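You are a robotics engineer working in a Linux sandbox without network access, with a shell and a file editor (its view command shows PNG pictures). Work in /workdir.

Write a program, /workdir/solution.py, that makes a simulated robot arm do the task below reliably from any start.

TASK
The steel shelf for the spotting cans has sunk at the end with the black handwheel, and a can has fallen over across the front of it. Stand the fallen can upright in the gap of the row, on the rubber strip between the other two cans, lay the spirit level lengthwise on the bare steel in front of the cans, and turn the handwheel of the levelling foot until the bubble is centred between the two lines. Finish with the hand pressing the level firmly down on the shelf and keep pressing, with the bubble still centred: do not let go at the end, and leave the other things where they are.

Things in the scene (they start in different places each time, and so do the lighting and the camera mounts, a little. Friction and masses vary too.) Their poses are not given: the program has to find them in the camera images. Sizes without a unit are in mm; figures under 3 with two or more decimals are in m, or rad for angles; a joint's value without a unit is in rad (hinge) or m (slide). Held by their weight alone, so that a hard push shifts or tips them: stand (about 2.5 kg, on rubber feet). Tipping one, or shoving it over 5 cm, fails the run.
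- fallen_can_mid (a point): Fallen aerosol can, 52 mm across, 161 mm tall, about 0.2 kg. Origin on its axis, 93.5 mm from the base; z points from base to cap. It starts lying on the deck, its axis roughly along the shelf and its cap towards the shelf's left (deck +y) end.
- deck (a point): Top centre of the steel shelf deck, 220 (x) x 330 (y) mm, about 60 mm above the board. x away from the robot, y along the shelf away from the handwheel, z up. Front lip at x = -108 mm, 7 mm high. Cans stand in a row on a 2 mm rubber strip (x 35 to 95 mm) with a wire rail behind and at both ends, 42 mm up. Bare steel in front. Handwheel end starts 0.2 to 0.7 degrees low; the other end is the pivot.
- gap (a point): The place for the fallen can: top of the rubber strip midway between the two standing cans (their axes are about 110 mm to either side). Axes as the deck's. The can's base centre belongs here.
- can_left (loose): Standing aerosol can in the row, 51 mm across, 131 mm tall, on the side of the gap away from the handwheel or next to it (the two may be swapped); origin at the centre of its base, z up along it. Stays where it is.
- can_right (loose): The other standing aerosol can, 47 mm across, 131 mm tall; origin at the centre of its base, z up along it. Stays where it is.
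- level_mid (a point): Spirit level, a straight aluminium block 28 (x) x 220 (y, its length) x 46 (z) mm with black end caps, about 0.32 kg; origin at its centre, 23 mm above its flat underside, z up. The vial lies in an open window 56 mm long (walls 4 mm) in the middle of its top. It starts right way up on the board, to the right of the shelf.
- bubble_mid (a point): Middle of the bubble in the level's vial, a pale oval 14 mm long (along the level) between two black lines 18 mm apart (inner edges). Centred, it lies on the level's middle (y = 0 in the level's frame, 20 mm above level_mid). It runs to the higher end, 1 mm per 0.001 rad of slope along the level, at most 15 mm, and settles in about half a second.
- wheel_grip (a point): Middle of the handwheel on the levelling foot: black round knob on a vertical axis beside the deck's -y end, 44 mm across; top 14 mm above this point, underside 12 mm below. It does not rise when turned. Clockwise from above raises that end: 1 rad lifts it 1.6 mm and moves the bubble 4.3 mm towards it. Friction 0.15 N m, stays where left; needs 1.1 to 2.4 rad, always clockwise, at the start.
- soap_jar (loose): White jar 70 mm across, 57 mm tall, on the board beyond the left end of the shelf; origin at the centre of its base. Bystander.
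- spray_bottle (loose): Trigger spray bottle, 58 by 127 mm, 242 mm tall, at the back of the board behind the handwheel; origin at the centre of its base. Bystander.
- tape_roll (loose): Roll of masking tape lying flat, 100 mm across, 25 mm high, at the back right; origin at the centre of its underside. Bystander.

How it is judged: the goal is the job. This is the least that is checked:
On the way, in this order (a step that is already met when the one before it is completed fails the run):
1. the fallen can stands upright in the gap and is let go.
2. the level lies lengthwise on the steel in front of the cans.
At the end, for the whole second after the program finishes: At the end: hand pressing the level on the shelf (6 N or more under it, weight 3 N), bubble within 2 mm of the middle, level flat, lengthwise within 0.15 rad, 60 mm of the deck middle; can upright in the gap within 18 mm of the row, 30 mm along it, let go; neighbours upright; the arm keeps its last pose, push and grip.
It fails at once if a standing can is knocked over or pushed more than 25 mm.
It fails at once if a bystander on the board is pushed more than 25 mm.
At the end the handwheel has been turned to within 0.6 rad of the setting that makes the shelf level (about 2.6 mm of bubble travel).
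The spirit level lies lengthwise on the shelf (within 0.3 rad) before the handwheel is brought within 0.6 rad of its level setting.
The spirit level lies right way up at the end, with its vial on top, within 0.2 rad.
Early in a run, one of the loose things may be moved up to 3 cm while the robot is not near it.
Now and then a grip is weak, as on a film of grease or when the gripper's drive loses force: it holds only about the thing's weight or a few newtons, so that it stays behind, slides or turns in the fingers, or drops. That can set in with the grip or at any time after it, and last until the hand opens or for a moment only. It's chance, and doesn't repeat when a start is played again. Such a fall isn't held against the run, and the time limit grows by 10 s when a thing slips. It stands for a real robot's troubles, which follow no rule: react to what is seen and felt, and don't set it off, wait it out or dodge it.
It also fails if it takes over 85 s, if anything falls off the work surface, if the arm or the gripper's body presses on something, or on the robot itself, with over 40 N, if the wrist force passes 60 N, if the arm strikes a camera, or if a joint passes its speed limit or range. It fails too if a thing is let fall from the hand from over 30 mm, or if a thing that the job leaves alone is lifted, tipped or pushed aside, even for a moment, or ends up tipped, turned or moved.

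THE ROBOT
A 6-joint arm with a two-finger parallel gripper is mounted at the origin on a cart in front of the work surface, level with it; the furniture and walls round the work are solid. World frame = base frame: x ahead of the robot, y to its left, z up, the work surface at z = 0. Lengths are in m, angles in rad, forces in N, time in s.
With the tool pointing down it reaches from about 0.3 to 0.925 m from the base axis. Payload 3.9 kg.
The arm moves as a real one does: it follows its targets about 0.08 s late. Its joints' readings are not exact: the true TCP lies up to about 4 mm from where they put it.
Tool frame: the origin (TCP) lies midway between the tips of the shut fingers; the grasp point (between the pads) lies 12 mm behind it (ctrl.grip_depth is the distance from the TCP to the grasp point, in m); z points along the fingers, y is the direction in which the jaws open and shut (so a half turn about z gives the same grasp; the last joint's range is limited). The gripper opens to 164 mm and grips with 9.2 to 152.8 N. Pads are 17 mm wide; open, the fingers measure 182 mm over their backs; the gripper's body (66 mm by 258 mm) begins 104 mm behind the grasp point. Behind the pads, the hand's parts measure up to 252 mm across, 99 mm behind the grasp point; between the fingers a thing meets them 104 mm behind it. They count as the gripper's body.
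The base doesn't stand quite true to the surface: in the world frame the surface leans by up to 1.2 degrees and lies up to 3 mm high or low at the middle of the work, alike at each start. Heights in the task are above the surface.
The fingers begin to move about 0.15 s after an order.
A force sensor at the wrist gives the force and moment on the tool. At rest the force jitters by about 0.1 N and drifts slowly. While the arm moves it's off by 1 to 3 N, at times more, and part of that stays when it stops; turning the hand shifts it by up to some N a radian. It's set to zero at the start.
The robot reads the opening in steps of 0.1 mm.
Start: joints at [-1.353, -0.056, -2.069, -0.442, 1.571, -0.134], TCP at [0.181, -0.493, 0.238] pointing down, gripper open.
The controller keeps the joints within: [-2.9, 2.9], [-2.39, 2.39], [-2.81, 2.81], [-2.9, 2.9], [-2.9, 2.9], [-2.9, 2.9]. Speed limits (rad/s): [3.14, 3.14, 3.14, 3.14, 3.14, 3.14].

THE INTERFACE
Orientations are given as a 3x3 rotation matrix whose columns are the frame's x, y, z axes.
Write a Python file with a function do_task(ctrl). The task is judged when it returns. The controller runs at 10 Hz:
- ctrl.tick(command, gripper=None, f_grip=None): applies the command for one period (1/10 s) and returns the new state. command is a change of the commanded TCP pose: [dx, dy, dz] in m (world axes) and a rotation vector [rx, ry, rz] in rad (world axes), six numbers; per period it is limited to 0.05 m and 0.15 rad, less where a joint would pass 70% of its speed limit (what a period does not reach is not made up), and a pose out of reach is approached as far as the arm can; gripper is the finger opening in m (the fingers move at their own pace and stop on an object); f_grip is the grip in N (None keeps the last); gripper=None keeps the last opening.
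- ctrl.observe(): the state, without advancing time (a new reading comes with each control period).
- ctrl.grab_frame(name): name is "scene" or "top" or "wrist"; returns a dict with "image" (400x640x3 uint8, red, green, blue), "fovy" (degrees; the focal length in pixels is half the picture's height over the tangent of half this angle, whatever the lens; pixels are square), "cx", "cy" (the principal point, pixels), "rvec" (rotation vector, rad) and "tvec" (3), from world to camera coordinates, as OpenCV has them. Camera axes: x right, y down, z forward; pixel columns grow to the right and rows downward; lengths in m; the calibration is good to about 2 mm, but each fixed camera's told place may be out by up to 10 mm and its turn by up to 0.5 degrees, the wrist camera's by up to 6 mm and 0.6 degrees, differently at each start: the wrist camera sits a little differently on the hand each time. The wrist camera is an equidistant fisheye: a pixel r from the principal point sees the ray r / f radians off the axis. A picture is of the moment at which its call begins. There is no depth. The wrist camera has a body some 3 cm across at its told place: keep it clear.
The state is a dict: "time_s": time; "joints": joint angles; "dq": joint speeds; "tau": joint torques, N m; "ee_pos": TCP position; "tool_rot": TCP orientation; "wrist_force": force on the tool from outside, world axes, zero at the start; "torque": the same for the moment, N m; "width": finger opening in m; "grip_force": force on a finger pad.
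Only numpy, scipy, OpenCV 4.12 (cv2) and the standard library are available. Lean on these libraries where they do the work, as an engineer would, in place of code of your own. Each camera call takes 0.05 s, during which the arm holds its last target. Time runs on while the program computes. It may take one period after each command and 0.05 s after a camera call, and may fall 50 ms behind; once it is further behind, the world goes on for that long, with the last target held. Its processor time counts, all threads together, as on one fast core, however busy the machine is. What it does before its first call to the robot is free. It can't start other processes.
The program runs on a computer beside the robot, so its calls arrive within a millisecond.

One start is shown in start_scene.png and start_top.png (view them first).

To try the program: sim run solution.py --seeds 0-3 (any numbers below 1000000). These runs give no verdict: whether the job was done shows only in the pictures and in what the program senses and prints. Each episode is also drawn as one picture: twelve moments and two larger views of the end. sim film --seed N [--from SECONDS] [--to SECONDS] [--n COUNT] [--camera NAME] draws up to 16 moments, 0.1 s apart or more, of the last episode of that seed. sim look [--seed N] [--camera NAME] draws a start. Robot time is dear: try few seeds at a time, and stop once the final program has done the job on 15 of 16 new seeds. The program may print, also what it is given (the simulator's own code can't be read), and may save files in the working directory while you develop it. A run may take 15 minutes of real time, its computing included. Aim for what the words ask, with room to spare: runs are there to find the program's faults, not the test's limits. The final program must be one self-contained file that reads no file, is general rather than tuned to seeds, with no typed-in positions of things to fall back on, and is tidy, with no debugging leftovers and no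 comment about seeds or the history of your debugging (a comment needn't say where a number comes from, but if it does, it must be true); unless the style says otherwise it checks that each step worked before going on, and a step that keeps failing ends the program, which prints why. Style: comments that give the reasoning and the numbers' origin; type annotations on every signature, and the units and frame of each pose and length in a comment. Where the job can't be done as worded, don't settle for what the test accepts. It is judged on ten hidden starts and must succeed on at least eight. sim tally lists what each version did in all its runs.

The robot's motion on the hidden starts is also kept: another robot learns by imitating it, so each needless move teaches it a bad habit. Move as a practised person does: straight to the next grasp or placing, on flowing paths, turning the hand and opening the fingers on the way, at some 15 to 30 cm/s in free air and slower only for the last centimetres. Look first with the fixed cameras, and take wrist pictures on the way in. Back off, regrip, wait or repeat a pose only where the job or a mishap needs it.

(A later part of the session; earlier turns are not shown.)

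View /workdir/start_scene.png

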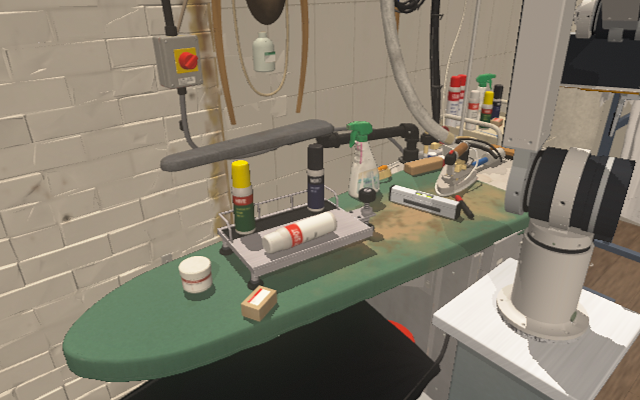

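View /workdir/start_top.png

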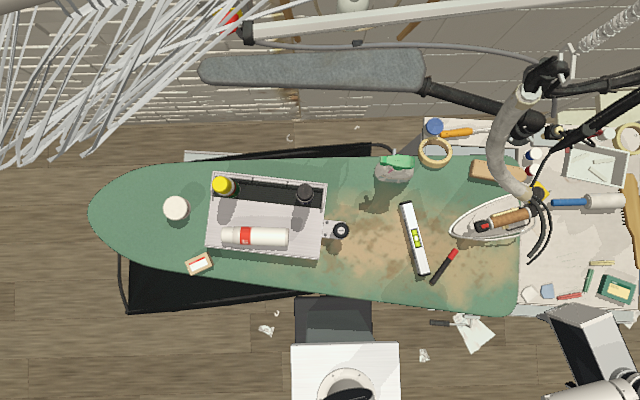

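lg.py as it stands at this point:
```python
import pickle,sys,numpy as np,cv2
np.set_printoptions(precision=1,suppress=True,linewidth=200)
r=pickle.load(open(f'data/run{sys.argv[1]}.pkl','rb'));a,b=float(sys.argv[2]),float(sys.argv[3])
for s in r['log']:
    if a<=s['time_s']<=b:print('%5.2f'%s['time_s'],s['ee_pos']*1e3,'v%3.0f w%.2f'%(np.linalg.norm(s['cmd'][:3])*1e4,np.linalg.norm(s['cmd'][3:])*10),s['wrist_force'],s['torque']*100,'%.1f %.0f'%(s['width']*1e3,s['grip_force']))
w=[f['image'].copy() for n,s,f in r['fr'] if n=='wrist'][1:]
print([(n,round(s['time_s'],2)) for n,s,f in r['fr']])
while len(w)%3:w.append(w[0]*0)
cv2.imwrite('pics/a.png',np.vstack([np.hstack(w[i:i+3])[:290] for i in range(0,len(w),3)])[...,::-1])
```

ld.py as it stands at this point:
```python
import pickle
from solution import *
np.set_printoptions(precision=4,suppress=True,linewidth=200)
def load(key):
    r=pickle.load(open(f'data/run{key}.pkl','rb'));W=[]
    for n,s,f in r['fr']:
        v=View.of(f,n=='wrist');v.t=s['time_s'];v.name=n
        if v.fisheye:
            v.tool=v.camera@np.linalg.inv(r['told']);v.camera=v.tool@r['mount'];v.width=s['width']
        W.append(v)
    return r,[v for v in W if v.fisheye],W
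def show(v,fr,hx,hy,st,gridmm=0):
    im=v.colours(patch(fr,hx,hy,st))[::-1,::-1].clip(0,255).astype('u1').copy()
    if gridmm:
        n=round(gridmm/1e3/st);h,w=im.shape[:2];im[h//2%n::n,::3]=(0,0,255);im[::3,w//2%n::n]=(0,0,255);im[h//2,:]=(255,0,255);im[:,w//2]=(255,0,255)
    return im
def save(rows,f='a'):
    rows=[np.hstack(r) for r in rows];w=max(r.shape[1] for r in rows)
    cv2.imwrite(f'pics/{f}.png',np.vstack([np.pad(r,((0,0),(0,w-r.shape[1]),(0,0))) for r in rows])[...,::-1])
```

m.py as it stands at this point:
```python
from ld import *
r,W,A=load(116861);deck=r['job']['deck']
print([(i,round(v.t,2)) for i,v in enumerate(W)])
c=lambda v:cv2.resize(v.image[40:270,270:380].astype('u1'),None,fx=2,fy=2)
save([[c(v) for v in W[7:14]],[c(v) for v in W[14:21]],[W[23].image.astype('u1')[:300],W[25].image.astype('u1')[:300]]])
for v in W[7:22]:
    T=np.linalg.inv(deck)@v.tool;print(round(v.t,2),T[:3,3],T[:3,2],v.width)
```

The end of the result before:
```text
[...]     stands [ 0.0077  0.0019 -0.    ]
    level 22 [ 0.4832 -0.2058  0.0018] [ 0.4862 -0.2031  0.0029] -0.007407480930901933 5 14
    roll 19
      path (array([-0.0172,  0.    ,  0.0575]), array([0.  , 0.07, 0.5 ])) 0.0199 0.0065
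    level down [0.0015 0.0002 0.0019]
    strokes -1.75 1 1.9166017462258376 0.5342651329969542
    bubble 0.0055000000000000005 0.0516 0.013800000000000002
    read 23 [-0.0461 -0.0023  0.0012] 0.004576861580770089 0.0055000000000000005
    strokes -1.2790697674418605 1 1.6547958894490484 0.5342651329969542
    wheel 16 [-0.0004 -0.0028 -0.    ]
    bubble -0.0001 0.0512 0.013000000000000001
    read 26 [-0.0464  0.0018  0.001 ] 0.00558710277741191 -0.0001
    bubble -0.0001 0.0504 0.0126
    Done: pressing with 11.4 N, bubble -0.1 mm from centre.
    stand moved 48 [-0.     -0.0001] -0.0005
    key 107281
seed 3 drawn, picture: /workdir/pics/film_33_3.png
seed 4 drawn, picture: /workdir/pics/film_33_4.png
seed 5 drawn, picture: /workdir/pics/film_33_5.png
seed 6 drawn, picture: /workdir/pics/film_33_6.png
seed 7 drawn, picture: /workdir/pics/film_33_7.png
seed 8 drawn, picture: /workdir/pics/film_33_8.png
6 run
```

```bash
cd /workdir; python3 lg.py 107281 4.5 10 | cut -c1-100; cat > m.py <<'E'
from ld import *
r,W,A=load(107281)
save([[W[3].image.astype('u1'),W[4].image.astype('u1'),[a for a in A if a.name=='scene'][1].image.astype('u1')]])
r,W,A=load(116553);deck=r['job']['deck']
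T=np.array([pose(s['ee_pos'],s['tool_rot']) for s in r['log']]);q,f=joint_angles(T)
for i in range(40,105,3):print(i,to_local(deck,T[i,:3,3]),q[i],f[i],arm_comfort(T)[i]*2)
E
python3 m.py
```

View /workdir/pics/a.png

View /workdir/pics/film_33_4.png

```text
 4.50 [475.  149.7  78. ] v  0 w0.00 [ 4.   4.4 -1.6] [143.9  32.    1.6] 68.0 0
 4.60 [475.2 149.5  77.8] v  0 w0.00 [ 3.8  4.7 -0.7] [139.7  30.4   2.2] 64.8 0
 4.70 [475.3 149.4  77.8] v  0 w0.00 [3.  4.9 0.6] [124.1  53.  -23.8] 52.0 11
 4.80 [475.4 149.3  77.8] v  0 w0.00 [3.  5.4 1.8] [109.6  43.6  -6.1] 51.1 70
 4.95 [474.7 148.9  78.5] v 45 w0.00 [ 4.   5.1 -4. ] [170.2  33.7   4.1] 51.1 70
 5.05 [472.1 147.9  83.2] v 94 w0.00 [ 3.4  4.4 -4.1] [168.1  38.3   0.8] 51.1 70
 5.15 [468.7 147.7  93.4] v146 w0.00 [ 4.3  4.  -4. ] [169.5  35.1   4. ] 51.1 70
 5.25 [465.4 148.1 106.9] v131 w0.22 [ 4.   5.3 -3.5] [164.   36.3   2.2] 51.1 70
 5.35 [465.  150.7 118.1] v 81 w1.09 [ 2.8  5.3 -2.7] [158.   42.4   1.2] 51.1 70
 5.50 [468.8 154.8 124.2] v 71 w1.25 [ 3.5  4.5 -4.1] [150.2  53.1  -0.7] 51.1 70
 5.60 [474.  158.8 125.8] v 71 w1.25 [ 4.6  3.9 -1.4] [128.3  44.2   4. ] 51.1 70
 5.70 [479.8 163.  127. ] v 72 w1.25 [ 4.3  3.9 -2.5] [114.4  53.7   2.5] 51.1 70
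 5.80 [485.8 167.2 127.9] v 72 w1.25 [ 5.   5.  -1.7] [99.8 63.8  1.4] 51.1 70
 5.90 [491.7 171.4 128.5] v 72 w1.25 [ 4.6  3.7 -1.4] [85.2 75.5  1.5] 51.1 70
 6.00 [497.5 175.6 129. ] v 72 w1.25 [ 5.1  2.9 -1.1] [71.6 88.6  0.6] 51.1 70
 6.10 [503.4 179.8 129.6] v 72 w1.25 [ 3.8  2.5 -0.4] [ 59.2 101.8   0.5] 51.1 70
 6.20 [509.3 184.  130.2] v 71 w1.24 [ 4.1  3.1 -0. ] [ 48.8 115.9  -0.6] 51.1 70
 6.30 [515.1 188.1 130.8] v 69 w1.20 [ 4.   2.5 -0.3] [ 39.6 130.9  -2. ] 51.1 70
 6.40 [520.7 192.1 131.4] v 68 w1.19 [ 4.1  1.6 -1. ] [ 31.3 144.4  -0.8] 51.1 70
 6.50 [526.5 195.7 132. ] v 70 w1.22 [ 4.1  0.7 -0. ] [ 22.  157.1  -3. ] 51.1 70
 6.60 [531.9 199.7 132.2] v 72 w1.25 [ 3.2  1.1 -0.1] [ 18.7 178.   -3.2] 51.1 70
 6.70 [537.4 203.6 132.6] v 72 w1.25 [ 3.5  1.  -1.1] [ 17.2 187.7  -2. ] 51.1 70
 6.80 [543.3 207.7 133.2] v 73 w1.25 [ 2.3  0.8 -0.2] [ 16.5 200.8  -2.8] 51.1 70
 6.90 [549.5 211.9 133.4] v 78 w1.18 [ 1.8  0.4 -0. ] [ 17.6 215.8  -2.4] 51.1 70
 7.00 [556.5 215.8 132.8] v 91 w1.01 [ 2.   0.8 -0.3] [ 19.8 228.8  -2.1] 51.1 70
 7.20 [563.1 219.2 131.7] v 36 w0.40 [ 1.1 -0.  -0.2] [ 20.1 232.9  -4.7] 51.1 70
 7.30 [565.6 220.4 131.6] v 14 w0.16 [ 2.1  0.4 -1.8] [ 25.7 241.8   0.2] 51.1 70
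 7.40 [566.7 221.1 131.4] v  6 w0.06 [ 1.2  0.1 -1.3] [ 25.9 243.5   0.2] 51.1 70
 7.50 [567.1 221.4 130.9] v 15 w0.00 [ 1.6  0.5 -0.4] [ 25.1 240.3  -1. ] 51.1 70
 7.60 [567.1 221.4 129.5] v 15 w0.00 [ 1.5  0.2 -0.8] [ 25.2 242.1  -1. ] 51.1 70
 7.70 [567.1 221.4 127.9] v 15 w0.00 [ 1.5  0.2 -0.9] [ 25.5 242.1  -0.9] 51.1 70
 7.80 [567.1 221.5 126.4] v 15 w0.00 [ 1.7  0.2 -0.6] [ 25.  242.3  -1. ] 51.1 70
 7.90 [567.1 221.5 124.8] v 15 w0.00 [ 1.6  0.1 -1.3] [ 25.  242.7  -1.5] 51.1 70
 8.00 [567.1 221.5 123.3] v 15 w0.00 [ 1.5  0.1 -0.8] [ 24.9 242.5  -1.5] 51.1 70
 8.10 [567.1 221.5 121.8] v 15 w0.00 [ 1.3  0.2 -0.6] [ 25.2 242.1  -1.4] 51.1 70
 8.20 [567.1 221.5 120.3] v 15 w0.00 [ 1.5 -0.3 -0.6] [ 25.  242.4  -1.8] 51.1 70
 8.30 [567.1 221.5 118.8] v 15 w0.00 [ 2.   0.3 -1.1] [ 25.1 242.   -0.9] 51.1 70
 8.40 [567.1 221.5 117.3] v 15 w0.00 [ 1.8  0.1 -1.2] [ 25.  242.1  -2.4] 51.1 70
 8.50 [567.1 221.5 115.8] v 15 w0.00 [ 1.4  0.4 -1.2] [ 25.  242.3  -1.5] 51.1 70
 8.60 [567.1 221.5 114.3] v 15 w0.00 [ 1.5  0.1 -0.5] [ 24.8 242.3  -0.7] 51.1 70
 8.70 [567.1 221.5 112.8] v 15 w0.00 [ 1.6  0.2 -1. ] [ 25.1 242.   -1.2] 51.1 70
 8.80 [567.1 221.5 111.3] v 15 w0.00 [ 1.7  0.3 -1.1] [ 25.4 242.4  -1.4] 51.1 70
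 8.90 [567.1 221.5 109.8] v 15 w0.00 [ 1.8  0.7 -1.2] [ 25.4 242.1  -1.2] 51.1 70
 9.00 [567.1 221.5 108.3] v 15 w0.00 [ 1.7  0.1 -0.9] [ 24.6 242.1  -1.8] 51.1 70
 9.10 [567.1 221.5 106.8] v 15 w0.00 [ 1.7 -0.1 -1. ] [ 24.9 242.1  -1.8] 51.1 70
 9.20 [567.1 221.5 105.3] v 15 w0.00 [ 1.5  0.2 -1.1] [ 24.8 242.1  -1.9] 51.1 70
 9.30 [567.1 221.5 103.8] v 15 w0.00 [ 1.6  0.4 -0.9] [ 25.6 242.1  -1.6] 51.1 70
 9.40 [567.1 221.5 102.3] v 15 w0.00 [ 1.9  0.2 -1. ] [ 25.3 241.7  -1.9] 51.1 70
 9.50 [567.1 221.5 100.8] v 15 w0.00 [ 1.   0.8 -0.2] [ 21.5 216.9   2.2] 51.1 70
 9.60 [567.3 221.4 100.6] v 15 w0.00 [-3.7  1.5 10. ] [10.4 83.8  9.9] 51.1 70
 9.70 [567.3 221.4 100.6] v 10 w0.00 [-4.7  1.3 10.9] [ 3.3 75.2  3.5] 51.1 70
 9.80 [567.3 221.4 100.7] v  0 w0.00 [-3.9  0.7  8.9] [ -1.1 118.5  -9.7] 51.1 70
 9.90 [567.3 221.5 100.2] v  0 w0.00 [2.3 0.2 1.6] [ 21.4 190.1   0. ] 54.4 0
10.00 [567.3 221.5  99.6] v  0 w0.00 [1.7 0.2 1. ] [ 21.1 198.2  -1.5] 67.3 0
[('wrist', 0.0), ('top', 0.05), ('scene', 0.1), ('wrist', 1.95), ('wrist', 2.8), ('top', 4.8), ('wri
40 [-0.0586 -0.0285  0.0187] [ 0.5675  0.4474 -2.4648 -1.287   0.7986 -0.9883] [0.2639 0.3086] 0.06840581688159064
43 [-0.0586 -0.029   0.0199] [ 0.567   0.4431 -2.4642 -1.2813  0.7979 -0.9883] [0.2639 0.3098] 0.06844602703892175
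46 [-0.0676 -0.0286  0.0516] [ 0.575   0.312  -2.4635 -1.1405  0.801  -0.9723] [0.2571 0.3441] 0.06652618981087481
49 [-0.055  -0.0221  0.1229] [ 0.5383  0.0951 -2.3948 -0.9466  0.883  -0.9022] [0.2558 0.4119] 0.07753322149046515
52 [-0.0288 -0.0142  0.1681] [ 0.4526  0.0078 -2.3793 -1.0342  1.0485 -0.7552] [0.2468 0.4374] 0.07950446741378629
55 [-0.0101 -0.0083  0.1619] [ 0.3665  0.0844 -2.4841 -1.403   1.2169 -0.5717] [0.2285 0.3962] 0.058739832695914374
58 [ 0.0031 -0.0041  0.1378] [ 0.3001  0.3188 -2.5939 -1.907   1.3471 -0.3821] [0.2133 0.3289] 0.039133597327969775
61 [ 0.0132 -0.0008  0.1108] [ 0.2582  0.654  -2.6342 -2.4171  1.4313 -0.1992] [0.2054 0.2574] 0.033241361410729184
64 [0.0298 0.0026 0.0756] [ 0.2319  1.0321 -2.552  -2.8596  1.4852  0.0235] [0.2108 0.1691] 0.008073804950963126
67 [0.0597 0.0031 0.0562] [ 0.223   1.0855 -2.4449 -2.8271  1.4944  0.0506] [0.2394 0.1418] 0.014576908665408263
70 [0.0679 0.0033 0.049 ] [ 0.2209  1.0971 -2.4159 -2.8084  1.4967  0.0492] [0.2474 0.1351] 0.018329905532113156
73 [0.068  0.0034 0.0446] [ 0.2209  1.1124 -2.4094 -2.8177  1.4969  0.0491] [0.2474 0.1305] 0.016453230339798265
76 [0.0682 0.0034 0.0412] [ 0.2208  1.1267 -2.4027 -2.8282  1.4969  0.0489] [0.2475 0.126 ] 0.014368520387056183
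79 [0.0683 0.0035 0.0408] [ 0.2208  1.1283 -2.4017 -2.829   1.4972  0.0489] [0.2476 0.1255] 0.014209788468190699
82 [0.0681 0.0035 0.0398] [ 0.2208  1.1283 -2.402  -2.8266  1.4972  0.0489] [0.2475 0.1256] 0.014675233589836712
85 [0.0577 0.0032 0.0552] [ 0.2232  1.0885 -2.4497 -2.8326  1.4951  0.0508] [0.2374 0.1417] 0.013480532367433008
88 [ 0.0291 -0.0044  0.1106] [ 0.1898  0.831  -2.6077 -2.6774  1.5441 -0.004 ] [0.2083 0.2186] 0.03500316723992861
91 [ 0.0026 -0.0203  0.166 ] [ 0.1192  0.3743 -2.6849 -2.1934  1.6271 -0.1181] [0.1839 0.3128] 0.02062758469743977
94 [-0.0201 -0.0336  0.2028] [ 0.0633 -0.0004 -2.652  -1.6921  1.68   -0.2195] [0.1672 0.3827] 0.021925250840845543
97 [-0.0473 -0.0507  0.2366] [-0.0008 -0.299  -2.5557 -1.191   1.7236 -0.3424] [0.1506 0.4525] 0.038585503978937195
100 [-0.0937 -0.0798  0.2579] [-0.1027 -0.5187 -2.4342 -0.7029  1.7584 -0.5315] [0.125  0.5207] 0.06217680473736345
103 [-0.1403 -0.1082  0.2362] [-0.2103 -0.6248 -2.4399 -0.4976  1.7707 -0.6999] [0.0976 0.5306] 0.0602336622988809
```

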